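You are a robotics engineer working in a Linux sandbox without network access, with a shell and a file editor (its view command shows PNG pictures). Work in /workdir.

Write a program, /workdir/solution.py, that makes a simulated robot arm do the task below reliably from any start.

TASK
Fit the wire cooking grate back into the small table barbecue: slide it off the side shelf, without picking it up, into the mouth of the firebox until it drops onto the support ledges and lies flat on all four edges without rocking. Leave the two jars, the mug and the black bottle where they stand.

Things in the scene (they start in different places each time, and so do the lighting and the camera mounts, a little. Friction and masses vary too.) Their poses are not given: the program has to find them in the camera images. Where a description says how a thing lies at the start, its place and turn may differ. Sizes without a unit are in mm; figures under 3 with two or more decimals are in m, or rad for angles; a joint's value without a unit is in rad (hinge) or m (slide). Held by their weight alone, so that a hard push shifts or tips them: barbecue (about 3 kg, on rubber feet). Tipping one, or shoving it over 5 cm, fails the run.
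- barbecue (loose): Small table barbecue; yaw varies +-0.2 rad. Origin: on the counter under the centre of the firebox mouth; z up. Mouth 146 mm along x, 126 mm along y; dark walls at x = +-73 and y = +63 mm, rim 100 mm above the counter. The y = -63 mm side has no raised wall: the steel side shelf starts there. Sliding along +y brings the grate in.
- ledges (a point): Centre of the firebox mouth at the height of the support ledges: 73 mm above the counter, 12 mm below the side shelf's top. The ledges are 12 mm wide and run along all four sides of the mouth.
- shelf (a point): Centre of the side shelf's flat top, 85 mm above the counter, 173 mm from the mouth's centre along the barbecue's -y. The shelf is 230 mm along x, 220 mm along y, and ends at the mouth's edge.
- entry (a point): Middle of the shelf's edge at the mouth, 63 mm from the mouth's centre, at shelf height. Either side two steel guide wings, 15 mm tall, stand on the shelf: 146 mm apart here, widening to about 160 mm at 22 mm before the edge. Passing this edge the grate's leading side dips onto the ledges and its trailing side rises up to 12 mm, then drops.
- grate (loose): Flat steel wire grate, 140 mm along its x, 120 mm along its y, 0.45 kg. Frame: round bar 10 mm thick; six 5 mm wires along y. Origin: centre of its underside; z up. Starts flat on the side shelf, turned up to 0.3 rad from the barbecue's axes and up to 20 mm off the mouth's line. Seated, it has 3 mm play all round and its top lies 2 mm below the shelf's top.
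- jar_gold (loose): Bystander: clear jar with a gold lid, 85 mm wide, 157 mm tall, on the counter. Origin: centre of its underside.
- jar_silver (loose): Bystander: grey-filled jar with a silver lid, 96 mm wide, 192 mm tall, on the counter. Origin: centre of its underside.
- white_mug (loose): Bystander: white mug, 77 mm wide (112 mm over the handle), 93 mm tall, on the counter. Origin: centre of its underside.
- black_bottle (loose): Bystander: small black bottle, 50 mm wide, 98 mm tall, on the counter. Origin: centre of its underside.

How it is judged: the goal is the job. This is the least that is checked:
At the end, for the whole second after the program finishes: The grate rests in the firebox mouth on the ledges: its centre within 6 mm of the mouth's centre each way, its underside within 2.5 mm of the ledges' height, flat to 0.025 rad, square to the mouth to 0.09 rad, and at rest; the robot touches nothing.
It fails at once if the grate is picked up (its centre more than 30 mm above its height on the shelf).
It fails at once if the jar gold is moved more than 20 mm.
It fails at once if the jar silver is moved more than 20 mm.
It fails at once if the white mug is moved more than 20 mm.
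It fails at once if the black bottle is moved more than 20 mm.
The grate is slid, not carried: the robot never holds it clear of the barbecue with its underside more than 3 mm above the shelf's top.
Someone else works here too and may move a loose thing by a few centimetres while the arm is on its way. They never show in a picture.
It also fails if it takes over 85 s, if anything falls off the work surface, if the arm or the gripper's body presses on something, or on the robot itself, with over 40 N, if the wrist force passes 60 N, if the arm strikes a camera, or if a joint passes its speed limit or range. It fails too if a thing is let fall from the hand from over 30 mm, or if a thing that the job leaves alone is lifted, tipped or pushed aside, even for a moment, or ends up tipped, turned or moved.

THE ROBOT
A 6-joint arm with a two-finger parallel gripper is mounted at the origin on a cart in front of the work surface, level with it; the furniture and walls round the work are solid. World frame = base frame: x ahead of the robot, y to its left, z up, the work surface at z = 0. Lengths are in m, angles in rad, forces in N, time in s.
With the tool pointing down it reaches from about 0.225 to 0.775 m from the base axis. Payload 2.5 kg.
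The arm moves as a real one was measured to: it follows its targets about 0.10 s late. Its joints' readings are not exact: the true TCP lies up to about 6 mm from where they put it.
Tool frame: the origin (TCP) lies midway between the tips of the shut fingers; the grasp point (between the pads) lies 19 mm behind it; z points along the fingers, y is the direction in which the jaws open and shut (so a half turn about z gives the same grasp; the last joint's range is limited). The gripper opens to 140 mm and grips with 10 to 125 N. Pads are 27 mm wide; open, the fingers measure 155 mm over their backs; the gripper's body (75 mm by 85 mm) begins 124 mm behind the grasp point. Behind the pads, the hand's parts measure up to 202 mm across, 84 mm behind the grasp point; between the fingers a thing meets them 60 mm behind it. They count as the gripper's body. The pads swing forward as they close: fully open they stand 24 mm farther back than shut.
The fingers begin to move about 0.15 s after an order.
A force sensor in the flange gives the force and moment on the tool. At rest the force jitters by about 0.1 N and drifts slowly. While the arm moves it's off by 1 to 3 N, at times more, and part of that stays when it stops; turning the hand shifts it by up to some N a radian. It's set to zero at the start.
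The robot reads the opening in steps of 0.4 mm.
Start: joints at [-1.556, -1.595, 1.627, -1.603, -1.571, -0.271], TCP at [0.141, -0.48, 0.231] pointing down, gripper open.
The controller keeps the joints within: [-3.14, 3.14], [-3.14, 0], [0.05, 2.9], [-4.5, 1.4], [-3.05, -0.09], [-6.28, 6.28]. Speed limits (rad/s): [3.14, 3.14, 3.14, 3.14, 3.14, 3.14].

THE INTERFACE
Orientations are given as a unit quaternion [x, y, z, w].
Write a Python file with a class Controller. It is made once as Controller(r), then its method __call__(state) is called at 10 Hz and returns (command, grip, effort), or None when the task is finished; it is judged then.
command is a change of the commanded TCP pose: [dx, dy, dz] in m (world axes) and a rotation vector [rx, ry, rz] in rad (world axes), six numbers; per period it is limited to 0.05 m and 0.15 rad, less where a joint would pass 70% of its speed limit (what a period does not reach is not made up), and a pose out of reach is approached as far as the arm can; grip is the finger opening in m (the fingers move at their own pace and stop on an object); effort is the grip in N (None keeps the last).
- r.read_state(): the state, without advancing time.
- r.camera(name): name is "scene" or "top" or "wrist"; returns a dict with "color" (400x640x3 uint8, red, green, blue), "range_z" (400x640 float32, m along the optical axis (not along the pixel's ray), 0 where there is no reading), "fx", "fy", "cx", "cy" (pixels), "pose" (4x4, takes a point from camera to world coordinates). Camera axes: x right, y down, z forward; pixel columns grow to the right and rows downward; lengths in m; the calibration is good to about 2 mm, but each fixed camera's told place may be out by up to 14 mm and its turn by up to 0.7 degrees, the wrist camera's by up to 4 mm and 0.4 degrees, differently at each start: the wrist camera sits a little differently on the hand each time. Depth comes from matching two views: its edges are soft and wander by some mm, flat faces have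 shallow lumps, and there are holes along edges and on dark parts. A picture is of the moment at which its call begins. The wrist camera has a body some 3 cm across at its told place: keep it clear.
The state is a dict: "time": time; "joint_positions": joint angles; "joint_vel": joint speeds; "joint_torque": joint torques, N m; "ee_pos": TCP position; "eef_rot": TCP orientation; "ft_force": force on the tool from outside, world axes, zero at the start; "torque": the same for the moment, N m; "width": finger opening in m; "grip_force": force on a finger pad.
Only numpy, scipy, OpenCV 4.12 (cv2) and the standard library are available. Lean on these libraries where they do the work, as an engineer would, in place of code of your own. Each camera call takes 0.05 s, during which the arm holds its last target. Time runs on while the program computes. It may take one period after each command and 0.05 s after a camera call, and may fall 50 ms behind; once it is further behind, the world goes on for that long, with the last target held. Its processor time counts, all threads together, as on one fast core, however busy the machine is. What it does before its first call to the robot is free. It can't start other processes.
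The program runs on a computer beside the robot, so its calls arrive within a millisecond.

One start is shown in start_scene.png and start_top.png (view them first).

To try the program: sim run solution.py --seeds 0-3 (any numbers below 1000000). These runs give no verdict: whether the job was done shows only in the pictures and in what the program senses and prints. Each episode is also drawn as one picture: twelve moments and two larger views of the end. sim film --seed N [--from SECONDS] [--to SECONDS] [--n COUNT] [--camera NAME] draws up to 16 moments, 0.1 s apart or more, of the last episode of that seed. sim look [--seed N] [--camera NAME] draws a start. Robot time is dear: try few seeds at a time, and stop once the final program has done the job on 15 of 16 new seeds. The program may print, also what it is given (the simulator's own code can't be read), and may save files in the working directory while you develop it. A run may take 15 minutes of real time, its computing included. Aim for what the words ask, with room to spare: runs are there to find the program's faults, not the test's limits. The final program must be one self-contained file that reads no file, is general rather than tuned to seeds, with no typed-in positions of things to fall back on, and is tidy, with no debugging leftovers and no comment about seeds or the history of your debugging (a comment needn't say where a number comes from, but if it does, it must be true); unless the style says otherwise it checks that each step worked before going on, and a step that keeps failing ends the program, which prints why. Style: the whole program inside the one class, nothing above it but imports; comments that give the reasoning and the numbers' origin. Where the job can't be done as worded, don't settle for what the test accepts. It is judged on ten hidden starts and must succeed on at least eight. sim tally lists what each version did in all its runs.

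View /workdir/start_scene.png

View /workdir/start_top.png

```bash
cd /workdir; ls -la; sim --help; sim run --help; sim film --help; sim look --help; python3 -V; nproc
```

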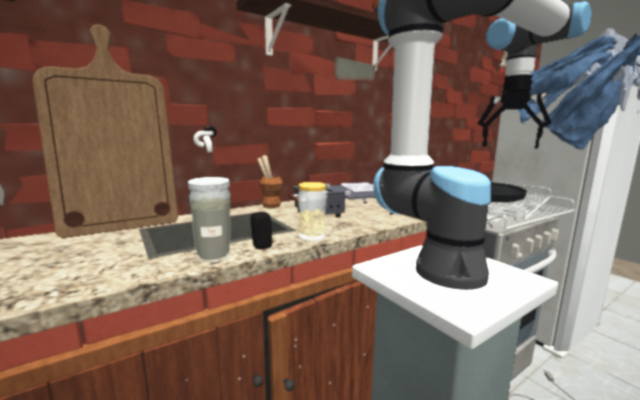

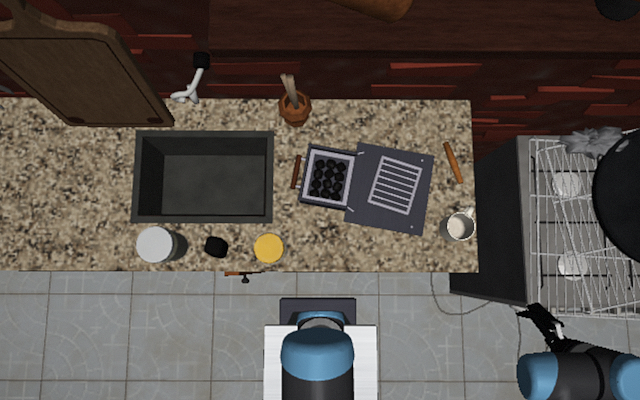

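```text
total 756
drwxr-xr-x  3 agent agent   4096 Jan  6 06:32 .
drwxr-xr-x 23 root  root    4096 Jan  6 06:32 ..
drwxr-xr-x  2 agent agent   4096 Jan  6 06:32 pics
-rw-r--r--  1 agent agent 331046 Jan  1  1970 start_scene.png
-rw-r--r--  1 agent agent 426232 Jan  1  1970 start_top.png
usage: sim [-h] {run,look,film,tally} ...

positional arguments:
  {run,look,film,tally}

options:
  -h, --help            show this help message and exit
usage: sim run [-h] [--seeds SEEDS] [--film] program

positional arguments:
  program

options:
  -h, --help     show this help message and exit
  --seeds SEEDS
  --film
usage: sim film [-h] [--seed SEED] [--from START] [--to STOP] [--n N]
                [--camera CAMERA]

options:
  -h, --help       show this help message and exit
  --seed SEED
  --from START
  --to STOP
  --n N
  --camera CAMERA
usage: sim look [-h] [--seed SEED] [--camera CAMERA]

options:
  -h, --help       show this help message and exit
  --seed SEED
  --camera CAMERA
Python 3.13.15
4
```

```bash
cd /workdir; mkdir -p dev; cat > dev/probe.py <<'E'
import numpy as np, pickle, time
class Controller:
    def __init__(s,r):
        s.r=r
    def __call__(s,st):
        d={n:s.r.camera(n) for n in ("scene","top","wrist")}
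        d['st']=st
        print(st)
        for n in ("scene","top","wrist"):
            print(n,{k:v for k,v in d[n].items() if k not in('color','range_z')})
        pickle.dump(d,open('/workdir/dev/p_%d.pkl'%(time.time()*1000),'wb'))
        return None
E
sim run dev/probe.py --seeds 0-5; ls dev pics; python3 -c "import matplotlib; print(matplotlib.__version__)"
```

```text
seed 0: ran (1.45 s)
  peaks (forces smoothed over 0.04 s; joint_speed as a share of its limit): {'wrist_N': 0.03, 'joint_speed': 0.0}
  printed:
    {'time': 0.0, 'joint_positions': array([-1.556304, -1.5945  ,  1.627212, -1.6035  , -1.5708  , -0.27132 ]), 'joint_vel': array([ 0.00109891, -0.00086533, -0.00281638, -0.00128529, -0.00222855,
           -0.00037484]), 'joint_torque': array([ 2.92544195e-02, -2.24452622e+01, -2.37252594e+01, -2.68928339e+00,
           -1.32658577e-02,  1.29204565e-02]), 'ee_pos': array([ 0.14096558, -0.47972183,  0.23119296]), 'eef_rot': array([ 8.00605058e-01, -5.99192408e-01, -3.99700979e-06, -2.17506321e-06]), 'ft_force': array([0., 0., 0.]), 'torque': array([-6.57360591e-05, -9.24927352e-04,  5.59498174e-04]), 'grip_force': 0.0, 'width': 0.13986}
    scene {'fx': 313.0502815915437, 'fy': 313.0502815915437, 'cx': 316.84863765796183, 'cy': 196.2533697731341, 'pose': array([[-0.56282197, -0.17254755,  0.80836797, -0.37852929],
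           [-0.82603908,  0.15272621, -0.54252571,  0.57308251],
           [-0.0298475 , -0.97308892, -0.22848869,  0.31620396],
           [ 0.        ,  0.        ,  0.        ,  1.        ]])}
    top {'fx': 474.5499690705537, 'fy': 474.5499690705537, 'cx': 315.92792992241493, 'cy': 193.96231677929123, 'pose': array([[-0.00305744, -0.98971302,  0.14303426,  0.33341472],
           [-0.9999943 ,  0.00282157, -0.0018519 ,  0.0373542 ],
           [ 0.00142927, -0.1430391 , -0.98971601,  1.38327482],
           [ 0.        ,  0.        ,  0.        ,  1.        ]])}
    wrist {'fx': 280.9052622026457, 'fy': 280.9052622026457, 'cx': 314.7297239650075, 'cy': 198.6103950272337, 'pose': array([[-9.59359815e-01, -2.74112842e-01, -6.70141496e-02,
             1.86952314e-01],
           [-2.82185152e-01,  9.32362951e-01,  2.25988645e-01,
            -5.47649526e-01],
           [ 5.35120526e-04,  2.35714823e-01, -9.71822122e-01,
             4.53986336e-01],
           [ 0.00000000e+00,  0.00000000e+00,  0.00000000e+00,
             1.00000000e+00]])}
seed 1: ran (1.45 s)
  peaks (forces smoothed over 0.04 s; joint_speed as a share of its limit): {'wrist_N': 0.03, 'joint_speed': 0.0}
  printed:
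    {'time': 0.0, 'joint_positions': array([-1.556304, -1.5945  ,  1.6272  , -1.603512, -1.5708  , -0.271296]), 'joint_vel': array([-0.00071116,  0.00041064, -0.00243033, -0.00030484,  0.00280831,
            0.00190905]), 'joint_torque': array([ 3.62779841e-02, -2.24877337e+01, -2.37092291e+01, -2.68447345e+00,
            2.25246646e-02,  3.01262690e-02]), 'ee_pos': array([ 0.1409657 , -0.47973024,  0.23120006]), 'eef_rot': array([ 8.00597867e-01, -5.99202015e-01,  3.33185864e-06,  7.32694796e-06]), 'ft_force': array([0., 0., 0.]), 'torque': array([0.01072043, 0.00714654, 0.00403958]), 'grip_force': 0.0, 'width': 0.13986}
    scene {'fx': 313.0502815915437, 'fy': 313.0502815915437, 'cx': 316.84863765796183, 'cy': 196.2533697731341, 'pose': array([[-0.5344197 , -0.18786095,  0.82407757, -0.35889727],
           [-0.8451732 ,  0.12895278, -0.51870361,  0.59380412],
           [-0.00882294, -0.97369371, -0.22768994,  0.31121141],
           [ 0.        ,  0.        ,  0.        ,  1.        ]])}
    top {'fx': 474.5499690705537, 'fy': 474.5499690705537, 'cx': 315.92792992241493, 'cy': 193.96231677929123, 'pose': array([[-1.88951143e-02, -9.92670262e-01,  1.19368027e-01,
             3.23296738e-01],
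           [-9.99821044e-01,  1.88703671e-02, -1.33771711e-03,
             2.96834794e-02],
           [-9.24606484e-04, -1.19371941e-01, -9.92849175e-01,
             1.37243911e+00],
           [ 0.00000000e+00,  0.00000000e+00,  0.00000000e+00,
             1.00000000e+00]])}
    wrist {'fx': 280.9052622026457, 'fy': 280.9052622026457, 'cx': 314.7297239650075, 'cy': 198.6103950272337, 'pose': array([[-9.59359815e-01, -2.74112842e-01, -6.70141496e-02,
             1.86956520e-01],
           [-2.82185152e-01,  9.32362951e-01,  2.25988645e-01,
            -5.47648672e-01],
           [ 5.35120526e-04,  2.35714823e-01, -9.71822122e-01,
             4.53992212e-01],
           [ 0.00000000e+00,  0.00000000e+00,  0.00000000e+00,
             1.00000000e+00]])}
seed 2: ran (1.45 s)
  peaks (forces smoothed over 0.04 s; joint_speed as a share of its limit): {'wrist_N': 0.03, 'joint_speed': 0.0}
  printed:
    {'time': 0.0, 'joint_positions': array([-1.55628 , -1.5945  ,  1.627212, -1.6035  , -1.570812, -0.271284]), 'joint_vel': array([-0.00103758, -0.0012236 ,  0.00146937,  0.0007485 ,  0.00154001,
           -0.00229951]), 'joint_torque': array([ 2.93707721e-02, -2.25162834e+01, -2.37265251e+01, -2.68992907e+00,
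           -1.03269757e-02, -2.33655078e-02]), 'ee_pos': array([ 0.14097297, -0.47971851,  0.23119296]), 'eef_rot': array([ 8.00601463e-01, -5.99197211e-01, -8.74799069e-06,  1.48958948e-06]), 'ft_force': array([0., 0., 0.]), 'torque': array([-0.00016457,  0.00155744,  0.00117446]), 'grip_force': 0.0, 'width': 0.13986}
    scene {'fx': 313.0502815915437, 'fy': 313.0502815915437, 'cx': 316.84863765796183, 'cy': 196.2533697731341, 'pose': array([[-0.5450128 , -0.19571479,  0.81526485, -0.38575783],
           [-0.83842061,  0.13122817, -0.52898965,  0.57922837],
           [-0.00345461, -0.97184098, -0.23561235,  0.31686438],
           [ 0.        ,  0.        ,  0.        ,  1.        ]])}
    top {'fx': 474.5499690705537, 'fy': 474.5499690705537, 'cx': 315.92792992241493, 'cy': 193.96231677929123, 'pose': array([[-0.03043353, -0.98924438,  0.14307118,  0.3165818 ],
           [-0.99949521,  0.03142457,  0.00467186,  0.01833307],
           [-0.00911756, -0.14285678, -0.98970137,  1.41024608],
           [ 0.        ,  0.        ,  0.        ,  1.        ]])}
    wrist {'fx': 280.9052622026457, 'fy': 280.9052622026457, 'cx': 314.7297239650075, 'cy': 198.6103950272337, 'pose': array([[-9.59359815e-01, -2.74112842e-01, -6.70141496e-02,
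             1.86954636e-01],
           [-2.82185152e-01,  9.32362951e-01,  2.25988645e-01,
            -5.47639175e-01],
           [ 5.35120526e-04,  2.35714823e-01, -9.71822122e-01,
             4.54000767e-01],
           [ 0.00000000e+00,  0.00000000e+00,  0.00000000e+00,
             1.00000000e+00]])}
seed 3: ran (1.45 s)
  peaks (forces smoothed over 0.04 s; joint_speed as a share of its limit): {'wrist_N': 0.03, 'joint_speed': 0.0}
  printed:
    {'time': 0.0, 'joint_positions': array([-1.556292, -1.5945  ,  1.6272  , -1.6035  , -1.570788, -0.271296]), 'joint_vel': array([-1.46863977e-03,  1.25703841e-03,  9.13105315e-05,  1.26954328e-03,
           -5.63109455e-04, -1.68482622e-03]), 'joint_torque': array([ 2.26267071e-03, -2.25642499e+01, -2.37338218e+01, -2.65359235e+00,
            4.95681312e-03, -4.67966655e-03]), 'ee_pos': array([ 0.14097553, -0.47972436,  0.23119886]), 'eef_rot': array([ 8.00601463e-01, -5.99197211e-01,  4.41838645e-06, -1.08850742e-06]), 'ft_force': array([0., 0., 0.]), 'torque': array([-0.0084396 ,  0.00132187,  0.00643372]), 'grip_force': 0.0, 'width': 0.13986}
    scene {'fx': 313.0502815915437, 'fy': 313.0502815915437, 'cx': 316.84863765796183, 'cy': 196.2533697731341, 'pose': array([[-0.52898128, -0.19853095,  0.8250844 , -0.37360177],
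           [-0.84826796,  0.09516456, -0.52094642,  0.59271124],
           [ 0.0249052 , -0.97546357, -0.21874771,  0.32170751],
           [ 0.        ,  0.        ,  0.        ,  1.        ]])}
    top {'fx': 474.5499690705537, 'fy': 474.5499690705537, 'cx': 315.92792992241493, 'cy': 193.96231677929123, 'pose': array([[-1.21062868e-02, -9.91896932e-01,  1.26467044e-01,
             3.30901231e-01],
           [-9.99926693e-01,  1.19820839e-02, -1.74280193e-03,
             1.84049828e-02],
           [ 2.13341149e-04, -1.26478872e-01, -9.91969278e-01,
             1.40347532e+00],
           [ 0.00000000e+00,  0.00000000e+00,  0.00000000e+00,
             1.00000000e+00]])}
    wrist {'fx': 280.9052622026457, 'fy': 280.9052622026457, 'cx': 314.7297239650075, 'cy': 198.6103950272337, 'pose': array([[-9.59359815e-01, -2.74112842e-01, -6.70141496e-02,
             1.86952887e-01],
           [-2.82185152e-01,  9.32362951e-01,  2.25988645e-01,
            -5.47647160e-01],
           [ 5.35120526e-04,  2.35714823e-01, -9.71822122e-01,
             4.53989657e-01],
           [ 0.00000000e+00,  0.00000000e+00,  0.00000000e+00,
             1.00000000e+00]])}
seed 4: ran (1.45 s)
  peaks (forces smoothed over 0.04 s; joint_speed as a share of its limit): {'wrist_N': 0.03, 'joint_speed': 0.0}
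  printed:
    {'time': 0.0, 'joint_positions': array([-1.556292, -1.5945  ,  1.6272  , -1.603488, -1.5708  , -0.271296]), 'joint_vel': array([-0.00049608,  0.00056905, -0.00093966, -0.00136427, -0.00125413,
            0.00024779]), 'joint_torque': array([ 2.37223347e-02, -2.25414134e+01, -2.37339669e+01, -2.67708501e+00,
           -3.92924231e-02, -1.77586876e-02]), 'ee_pos': array([ 0.14097134, -0.47972029,  0.23119766]), 'eef_rot': array([ 8.00601463e-01, -5.99197211e-01, -3.99704894e-06, -2.17499127e-06]), 'ft_force': array([0., 0., 0.]), 'torque': array([ 0.00149712, -0.00280011,  0.01310315]), 'grip_force': 0.0, 'width': 0.13986}
    scene {'fx': 313.0502815915437, 'fy': 313.0502815915437, 'cx': 316.84863765796183, 'cy': 196.2533697731341, 'pose': array([[-0.54805162, -0.21288018,  0.80890138, -0.36849282],
           [-0.8363769 ,  0.12717499, -0.5331981 ,  0.60174871],
           [ 0.01063528, -0.96876651, -0.24774653,  0.33977184],
           [ 0.        ,  0.        ,  0.        ,  1.        ]])}
    top {'fx': 474.5499690705537, 'fy': 474.5499690705537, 'cx': 315.92792992241493, 'cy': 193.96231677929123, 'pose': array([[-0.03741248, -0.98854404,  0.14622238,  0.32682165],
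           [-0.99929804,  0.03672674, -0.0073875 ,  0.02771987],
           [ 0.00193259, -0.14639613, -0.98922416,  1.36546911],
           [ 0.        ,  0.        ,  0.        ,  1.        ]])}
    wrist {'fx': 280.9052622026457, 'fy': 280.9052622026457, 'cx': 314.7297239650075, 'cy': 198.6103950272337, 'pose': array([[-9.59359815e-01, -2.74112842e-01, -6.70141496e-02,
             1.86958987e-01],
           [-2.82185152e-01,  9.32362951e-01,  2.25988645e-01,
            -5.47651113e-01],
           [ 5.35120526e-04,  2.35714823e-01, -9.71822122e-01,
             4.53992367e-01],
           [ 0.00000000e+00,  0.00000000e+00,  0.00000000e+00,
             1.00000000e+00]])}
seed 5: ran (1.45 s)
  peaks (forces smoothed over 0.04 s; joint_speed as a share of its limit): {'wrist_N': 0.03, 'joint_speed': 0.0}
  printed:
    {'time': 0.0, 'joint_positions': array([-1.556292, -1.5945  ,  1.6272  , -1.603512, -1.570788, -0.27132 ]), 'joint_vel': array([ 0.00050125,  0.00271168, -0.00147125, -0.00253212,  0.0007607 ,
           -0.000416  ]), 'joint_torque': array([ 2.69260246e-02, -2.26007748e+01, -2.37664076e+01, -2.66215687e+00,
           -4.79853319e-02,  1.50438998e-02]), 'ee_pos': array([ 0.14097559, -0.47972849,  0.23120006]), 'eef_rot': array([ 8.00608653e-01, -5.99187604e-01,  8.08281828e-06,  3.66254919e-06]), 'ft_force': array([0., 0., 0.]), 'torque': array([-0.01261035, -0.0044352 , -0.00107584]), 'grip_force': 0.0, 'width': 0.13986}
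    scene {'fx': 313.0502815915437, 'fy': 313.0502815915437, 'cx': 316.84863765796183, 'cy': 196.2533697731341, 'pose': array([[-0.53396305, -0.16394133,  0.82946169, -0.36970079],
           [-0.8454773 ,  0.1118648 , -0.5221632 ,  0.60617154],
           [-0.00718343, -0.98010688, -0.19834035,  0.31536235],
           [ 0.        ,  0.        ,  0.        ,  1.        ]])}
    top {'fx': 474.5499690705537, 'fy': 474.5499690705537, 'cx': 315.92792992241493, 'cy': 193.96231677929123, 'pose': array([[-2.55303119e-02, -9.87758980e-01,  1.53884377e-01,
             3.02723168e-01],
           [-9.99673419e-01,  2.50533179e-02, -5.03842255e-03,
             2.58360267e-02],
           [ 1.12143290e-03, -1.53962754e-01, -9.88076016e-01,
             1.39921894e+00],
           [ 0.00000000e+00,  0.00000000e+00,  0.00000000e+00,
             1.00000000e+00]])}
    wrist {'fx': 280.9052622026457, 'fy': 280.9052622026457, 'cx': 314.7297239650075, 'cy': 198.6103950272337, 'pose': array([[-9.59359815e-01, -2.74112842e-01, -6.70141496e-02,
             1.86951736e-01],
           [-2.82185152e-01,  9.32362951e-01,  2.25988645e-01,
            -5.47639657e-01],
           [ 5.35120526e-04,  2.35714823e-01, -9.71822122e-01,
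             4.53996800e-01],
           [ 0.00000000e+00,  0.00000000e+00,  0.00000000e+00,
             1.00000000e+00]])}
6 run
dev:
p_1799217175079.pkl
p_1799217175135.pkl
p_1799217175150.pkl
p_1799217175171.pkl
p_1799217178788.pkl
p_1799217178945.pkl
probe.py

pics:
Traceback (most recent call last):
  File "<string>", line 1, in <module>
    import matplotlib; print(matplotlib.__version__)
    ^^^^^^^^^^^^^^^^^
ModuleNotFoundError: No module named 'matplotlib'
```

```bash
cd /workdir; cat > dev/u.py <<'E'
import numpy as np, cv2, pickle, glob
def cloud(c):
    z=c['range_z']; v,u=np.mgrid[:z.shape[0],:z.shape[1]]
    p=np.stack([(u-c['cx'])/c['fx']*z,(v-c['cy'])/c['fy']*z,z],-1)
    return p@c['pose'][:3,:3].T+c['pose'][:3,3]
def hm(c,lo=-0.02,hi=0.13):
    P=cloud(c); h=np.clip((P[...,2]-lo)/(hi-lo),0,1)
    im=cv2.applyColorMap((h*255).astype(np.uint8),cv2.COLORMAP_TURBO); im[c['range_z']==0]=0
    return im
E
cat > dev/v1.py <<'E'
from u import *
rows=[]
for f in sorted(glob.glob('p_*.pkl')):
    c=pickle.load(open(f,'rb'))['top']
    a=c['color'][100:290,230:510,::-1]; b=hm(c)[100:290,230:510]
    rows.append(cv2.resize(np.hstack([a,b]),None,fx=1.7,fy=1.7,interpolation=cv2.INTER_CUBIC))
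cv2.imwrite('a.png',np.vstack([np.hstack(rows[i:i+2]) for i in (0,2,4)]))
d=pickle.load(open(f,'rb')); cv2.imwrite('b.png',np.hstack([d['wrist']['color'][...,::-1],hm(d['top'],-0.05,0.6)]))
E
cd dev; python3 v1.py
```

View /workdir/dev/a.png

View /workdir/dev/b.png

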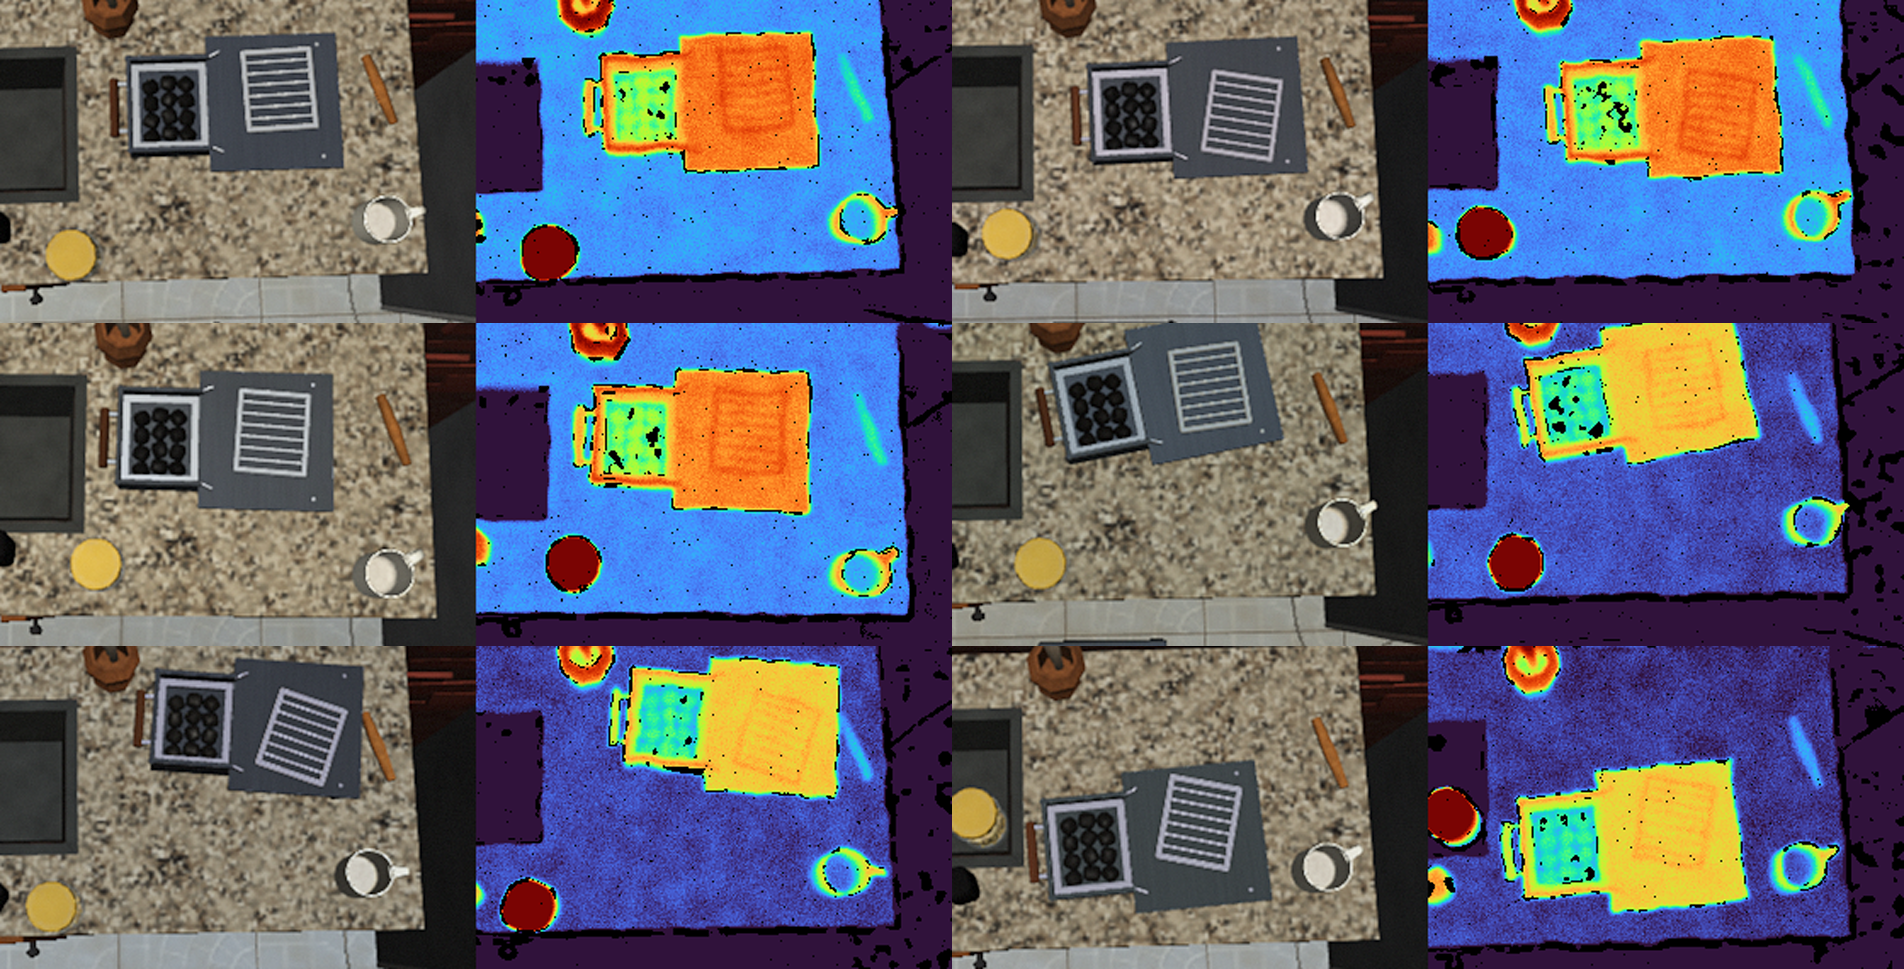

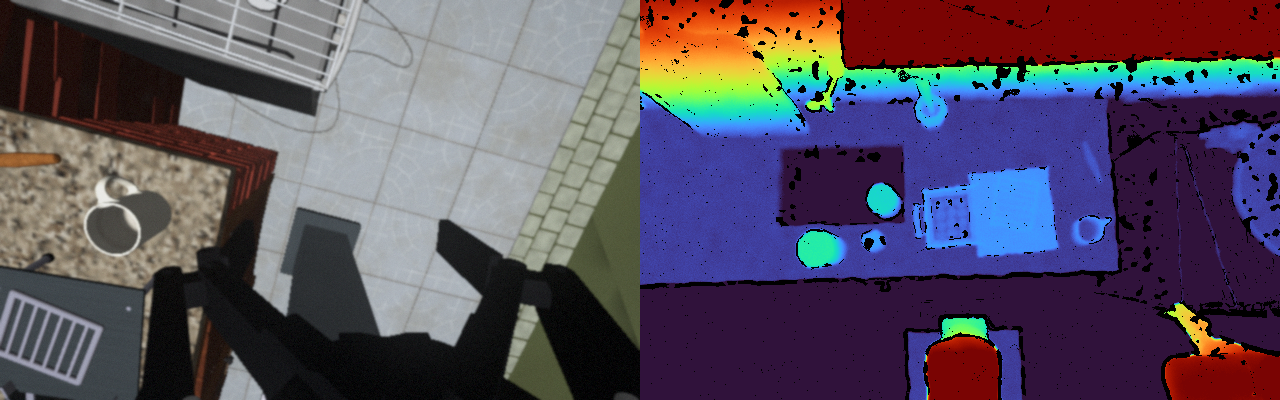

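```bash
cd /workdir; cat > dev/probe2.py <<'E'
import numpy as np, pickle, time, cv2
from scipy.spatial.transform import Rotation as R
class Controller:
    def __init__(s,r):
        s.r=r; s.g=s.run(); s.grip=0.08; s.d=[]
    def __call__(s,st):
        s.st=st
        c=next(s.g,None)
        if c is None:
            pickle.dump(s.d,open('/workdir/dev/q_%d.pkl'%(time.time()*1000),'wb')); return None
        return c,s.grip,20
    def cloud(s,c):
        z=c['range_z']; v,u=np.mgrid[:z.shape[0],:z.shape[1]]
        p=np.stack([(u-c['cx'])/c['fx']*z,(v-c['cy'])/c['fy']*z,z],-1)
        return p@c['pose'][:3,:3].T+c['pose'][:3,3]
    def move(s,p,yaw,v=0.25,w=1.0):
        dp=np.array(p)-s.p; dy=yaw-s.yaw
        n=int(np.ceil(max(np.linalg.norm(dp)/v,abs(dy)/w,0.2)*15))
        u=np.diff((1-np.cos(np.linspace(0,np.pi,n+1)))/2)
        for k in u: yield np.r_[dp*k,0,0,dy*k]
        s.p=np.array(p,float); s.yaw=yaw
        for k in range(5):
            yield np.zeros(6)
        print('t',s.st['time'],'err',(s.st['ee_pos']-s.p).round(4),'F',s.st['ft_force'].round(2),'q',s.st['joint_positions'].round(2))
    def snap(s,tag):
        s.d.append((tag,s.r.camera('wrist'),s.st))
    def run(s):
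        s.p=s.st['ee_pos'].copy(); M=R.from_quat(s.st['eef_rot']).as_matrix(); s.yaw=np.arctan2(M[1,0],M[0,0])
        c=s.r.camera('top'); P=s.cloud(c); z=P[...,2]; ok=c['range_z']>0
        z0=np.median(z[ok&(abs(z)<0.035)])
        m=(ok&(abs(z-z0-0.088)<0.02)&(P[...,0]>0.2)).astype(np.uint8)
        m=cv2.morphologyEx(m,cv2.MORPH_CLOSE,np.ones((3,3))); m=cv2.morphologyEx(m,cv2.MORPH_OPEN,cv2.getStructuringElement(cv2.MORPH_ELLIPSE,(31,31)))
        n,l,stt,_=cv2.connectedComponentsWithStats(m)
        for i in range(1,n):
            (cx,cy),wh,a=cv2.minAreaRect(P[(l==i)&ok&(abs(z-z0-0.088)<0.02)][:,:2].astype(np.float32)); print(cx,cy,wh,a)
            if abs(wh[0]-.225)<.03 and abs(wh[1]-.225)<.03: C=np.array([cx,cy]); th=np.radians((a+45)%90-45)
        ex=np.array([np.cos(th),np.sin(th)]); ey=np.array([-ex[1],ex[0]])
        yield from s.move([*(C-0.0*ey),0.25],th+np.pi/2); s.snap('hi')
        yield from s.move([*(C-0.0*ey),0.17],th+np.pi/2); s.snap('mid')
        yield from s.move([*(C-0.095*ey),0.17],th+np.pi/2); s.snap('back')
        yield from s.move([*(C-0.095*ey),0.12],th+np.pi/2); s.snap('backlow')
        yield from s.move([*(C-0.095*ey),0.09],th+np.pi/2)
        f0=s.st['ft_force'].copy()
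        for i in range(80):
            f=s.st['ft_force']-f0
            print(round(s.p[2],4),s.st['ee_pos'][2].round(4),f.round(2),s.st['width'])
            if f[2]>4: break
            s.p[2]-=0.0008; yield np.array([0,0,-0.0008,0,0,0])
        for i in range(4):
            yield np.zeros(6); print(round(s.p[2],4),s.st['ee_pos'][2].round(4),(s.st['ft_force']-f0).round(2))
        for i in range(10):
            s.p[2]+=0.0004; yield np.array([0,0,0.0004,0,0,0]); print(round(s.p[2],4),s.st['ee_pos'][2].round(4),(s.st['ft_force']-f0).round(2))
        s.snap('touch')
        yield from s.move([*(C-0.095*ey),0.15],th+np.pi/2)
        yield from s.move([*(C-0.11*ex),0.15],th); s.snap('side+')
        yield from s.move([*(C+0.11*ex),0.15],th+np.pi); s.snap('side-')
E
sim run dev/probe2.py --seeds 0-1; ls pics
```

```text
seed 0: ran (22.9 s)
  peaks (forces smoothed over 0.04 s; joint_speed as a share of its limit): {'wrist_N': 16.02, 'joint_speed': 0.33}
  printed:
    0.5938345193862915 -0.15504148602485657 (0.22854319214820862, 0.22975119948387146) 89.23468017578125
    t 4.85 err [ 0. -0.  0.] F [ -6.08 -16.4   -0.17] q [-0.48 -1.32  1.27 -1.52 -1.57 -2.03]
    t 5.9 err [ 0. -0.  0.] F [ -5.7  -15.88   0.38] q [-0.48 -1.31  1.46 -1.72 -1.57 -2.03]
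    t 7.05 err [ 0.  0. -0.] F [ -5.69 -15.24  -0.  ] q [-0.61 -1.23  1.36 -1.7  -1.57 -2.17]
    t 8.0 err [ 0. -0.  0.] F [ -5.4  -15.52   0.34] q [-0.61 -1.21  1.46 -1.82 -1.57 -2.17]
    t 8.85 err [0. 0. 0.] F [ -5.45 -15.84   0.36] q [-0.61 -1.19  1.51 -1.89 -1.57 -2.17]
    0.09 0.09 [0. 0. 0.] 0.080136
    0.0892 0.0898 [-0.57 -0.13  0.22] 0.080136
    0.0884 0.0891 [-0.55 -0.48  0.01] 0.080136
    0.0876 0.0883 [-0.22 -0.17  0.18] 0.080136
    0.0868 0.0875 [-0.36 -0.13  0.4 ] 0.080136
    0.086 0.0867 [ 0.12 -0.09  0.14] 0.080136
    0.0852 0.0859 [-0.26 -0.04  0.13] 0.080136
    0.0844 0.0851 [-0.12 -0.14  0.03] 0.080136
    0.0836 0.0843 [-0.22 -0.59  0.29] 0.080136
    0.0828 0.0835 [-0.36 -0.6   0.1 ] 0.080136
    0.082 0.0827 [ 0.01 -0.19  0.53] 0.080136
    0.0812 0.0819 [-0.24 -0.23  0.47] 0.080136
    0.0804 0.0811 [-0.48 -0.03  0.11] 0.080136
    0.0796 0.0803 [-0.04  0.25  0.19] 0.080136
    0.0788 0.0795 [-0.5  -0.08  0.36] 0.080136
    0.078 0.0787 [-0.16 -0.41  0.14] 0.080136
    0.0772 0.0779 [-0.24  0.22 -0.03] 0.080136
    0.0764 0.0771 [-0.12  0.12  0.24] 0.080136
    0.0756 0.0763 [ 0.04 -0.13  0.48] 0.080136
    0.0748 0.0755 [-0.47 -0.09  0.42] 0.080136
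    0.074 0.0752 [-3.27  2.17 11.4 ] 0.080136
    0.074 0.0751 [-4.6   3.21 15.58]
    0.074 0.0751 [-4.64  3.25 15.39]
    0.074 0.0751 [-4.67  3.24 15.12]
    0.074 0.0751 [-4.66  3.12 15.24]
    0.0744 0.0752 [-4.18  2.8  13.03]
    0.0748 0.0753 [-3.06  1.96  8.76]
    0.0752 0.0754 [-1.72  1.39  4.85]
    0.0756 0.0755 [-0.83  0.58  1.25]
    0.076 0.0757 [-0.12 -0.26  0.11]
    0.0764 0.0761 [-0.27 -0.15 -0.  ]
    0.0768 0.0764 [ 0.29 -0.08 -0.46]
    0.0772 0.0768 [-0.22 -0.04 -0.55]
    0.0776 0.0773 [ 0.16 -0.09 -0.43]
    0.078 0.0776 [-0.06  0.22 -0.43]
    t 13.3 err [-0. -0.  0.] F [ -5.54 -16.25  -0.58] q [-0.61 -1.23  1.4  -1.75 -1.57 -2.17]
    t 16.2 err [ 0. -0. -0.] F [-8.99 -4.43 -0.22] q [-0.57 -1.55  1.79 -1.81 -1.57 -0.56]
    t 21.55 err [0. 0. 0.] F [  5.13 -12.01   0.27] q [-0.41 -1.03  1.12 -1.66 -1.57 -3.53]
seed 1: ran (21.9 s)
  peaks (forces smoothed over 0.04 s; joint_speed as a share of its limit): {'wrist_N': 11.94, 'joint_speed': 0.32}
  printed:
    0.6413302421569824 -0.141381174325943 (0.2288820743560791, 0.2295599728822708) 9.179906845092773
    t 5.15 err [ 0. -0. -0.] F [-6.61  9.64  0.22] q [-0.42 -1.2   1.12 -1.48 -1.57 -2.15]
    t 6.2 err [0. 0. 0.] F [-6.47  9.95  0.46] q [-0.42 -1.2   1.32 -1.69 -1.57 -2.15]
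    t 7.35 err [ 0. -0.  0.] F [-6.17  9.9  -0.04] q [-0.54 -1.1   1.17 -1.64 -1.57 -2.27]
    t 8.3 err [0. 0. 0.] F [-6.03  9.55  0.65] q [-0.54 -1.08  1.27 -1.76 -1.57 -2.27]
    t 9.15 err [-0.  0. -0.] F [-6.15 10.02  0.49] q [-0.54 -1.07  1.33 -1.83 -1.57 -2.27]
    0.09 0.09 [0. 0. 0.] 0.080136
    0.0892 0.0898 [0.07 0.1  0.07] 0.080136
    0.0884 0.0891 [-0.29 -0.14 -0.02] 0.080136
    0.0876 0.0883 [-0.21 -0.19 -0.04] 0.080136
    0.0868 0.0875 [0.09 0.09 0.  ] 0.080136
    0.086 0.0867 [ 0.09 -0.29  0.09] 0.080136
    0.0852 0.0859 [-0.09 -0.08  0.47] 0.080136
    0.0844 0.0851 [-0.73 -0.12  2.69] 0.080136
    0.0836 0.0848 [-2.34  0.74  8.02] 0.080136
    0.0836 0.0846 [-3.43  1.51 11.46]
    0.0836 0.0847 [-3.41  1.4  11.23]
    0.0836 0.0847 [-3.42  1.23 11.14]
    0.0836 0.0847 [-3.61  1.23 11.26]
    0.084 0.0847 [-2.89  1.32  9.94]
    0.0844 0.0849 [-1.92  0.83  7.07]
    0.0848 0.085 [-1.46  0.59  4.55]
    0.0852 0.0852 [-0.74  0.32  2.  ]
    0.0856 0.0854 [-0.26 -0.01 -0.16]
    0.086 0.0857 [ 0.11 -0.07 -0.28]
    0.0864 0.086 [ 0.01 -0.03 -0.42]
    0.0868 0.0864 [ 0.13 -0.21 -0.91]
    0.0872 0.0868 [ 0.07 -0.3  -0.59]
    0.0876 0.0872 [ 0.24 -0.24 -0.89]
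    t 12.3 err [0. 0. 0.] F [-6.02  9.84 -0.37] q [-0.54 -1.09  1.21 -1.69 -1.57 -2.27]
    t 15.2 err [-0.  0. -0.] F [ 2.11  7.35 -0.02] q [-0.53 -1.43  1.67 -1.8  -1.57 -0.69]
    t 20.55 err [-0. -0. -0.] F [-8.93  1.81 -0.33] q [-0.34 -0.92  0.94 -1.59 -1.57 -3.64]
seed 0 drawn, picture: /workdir/pics/film_8_0.png
seed 1 drawn, picture: /workdir/pics/film_8_1.png
2 run
film_8_0.png
film_8_1.png
```

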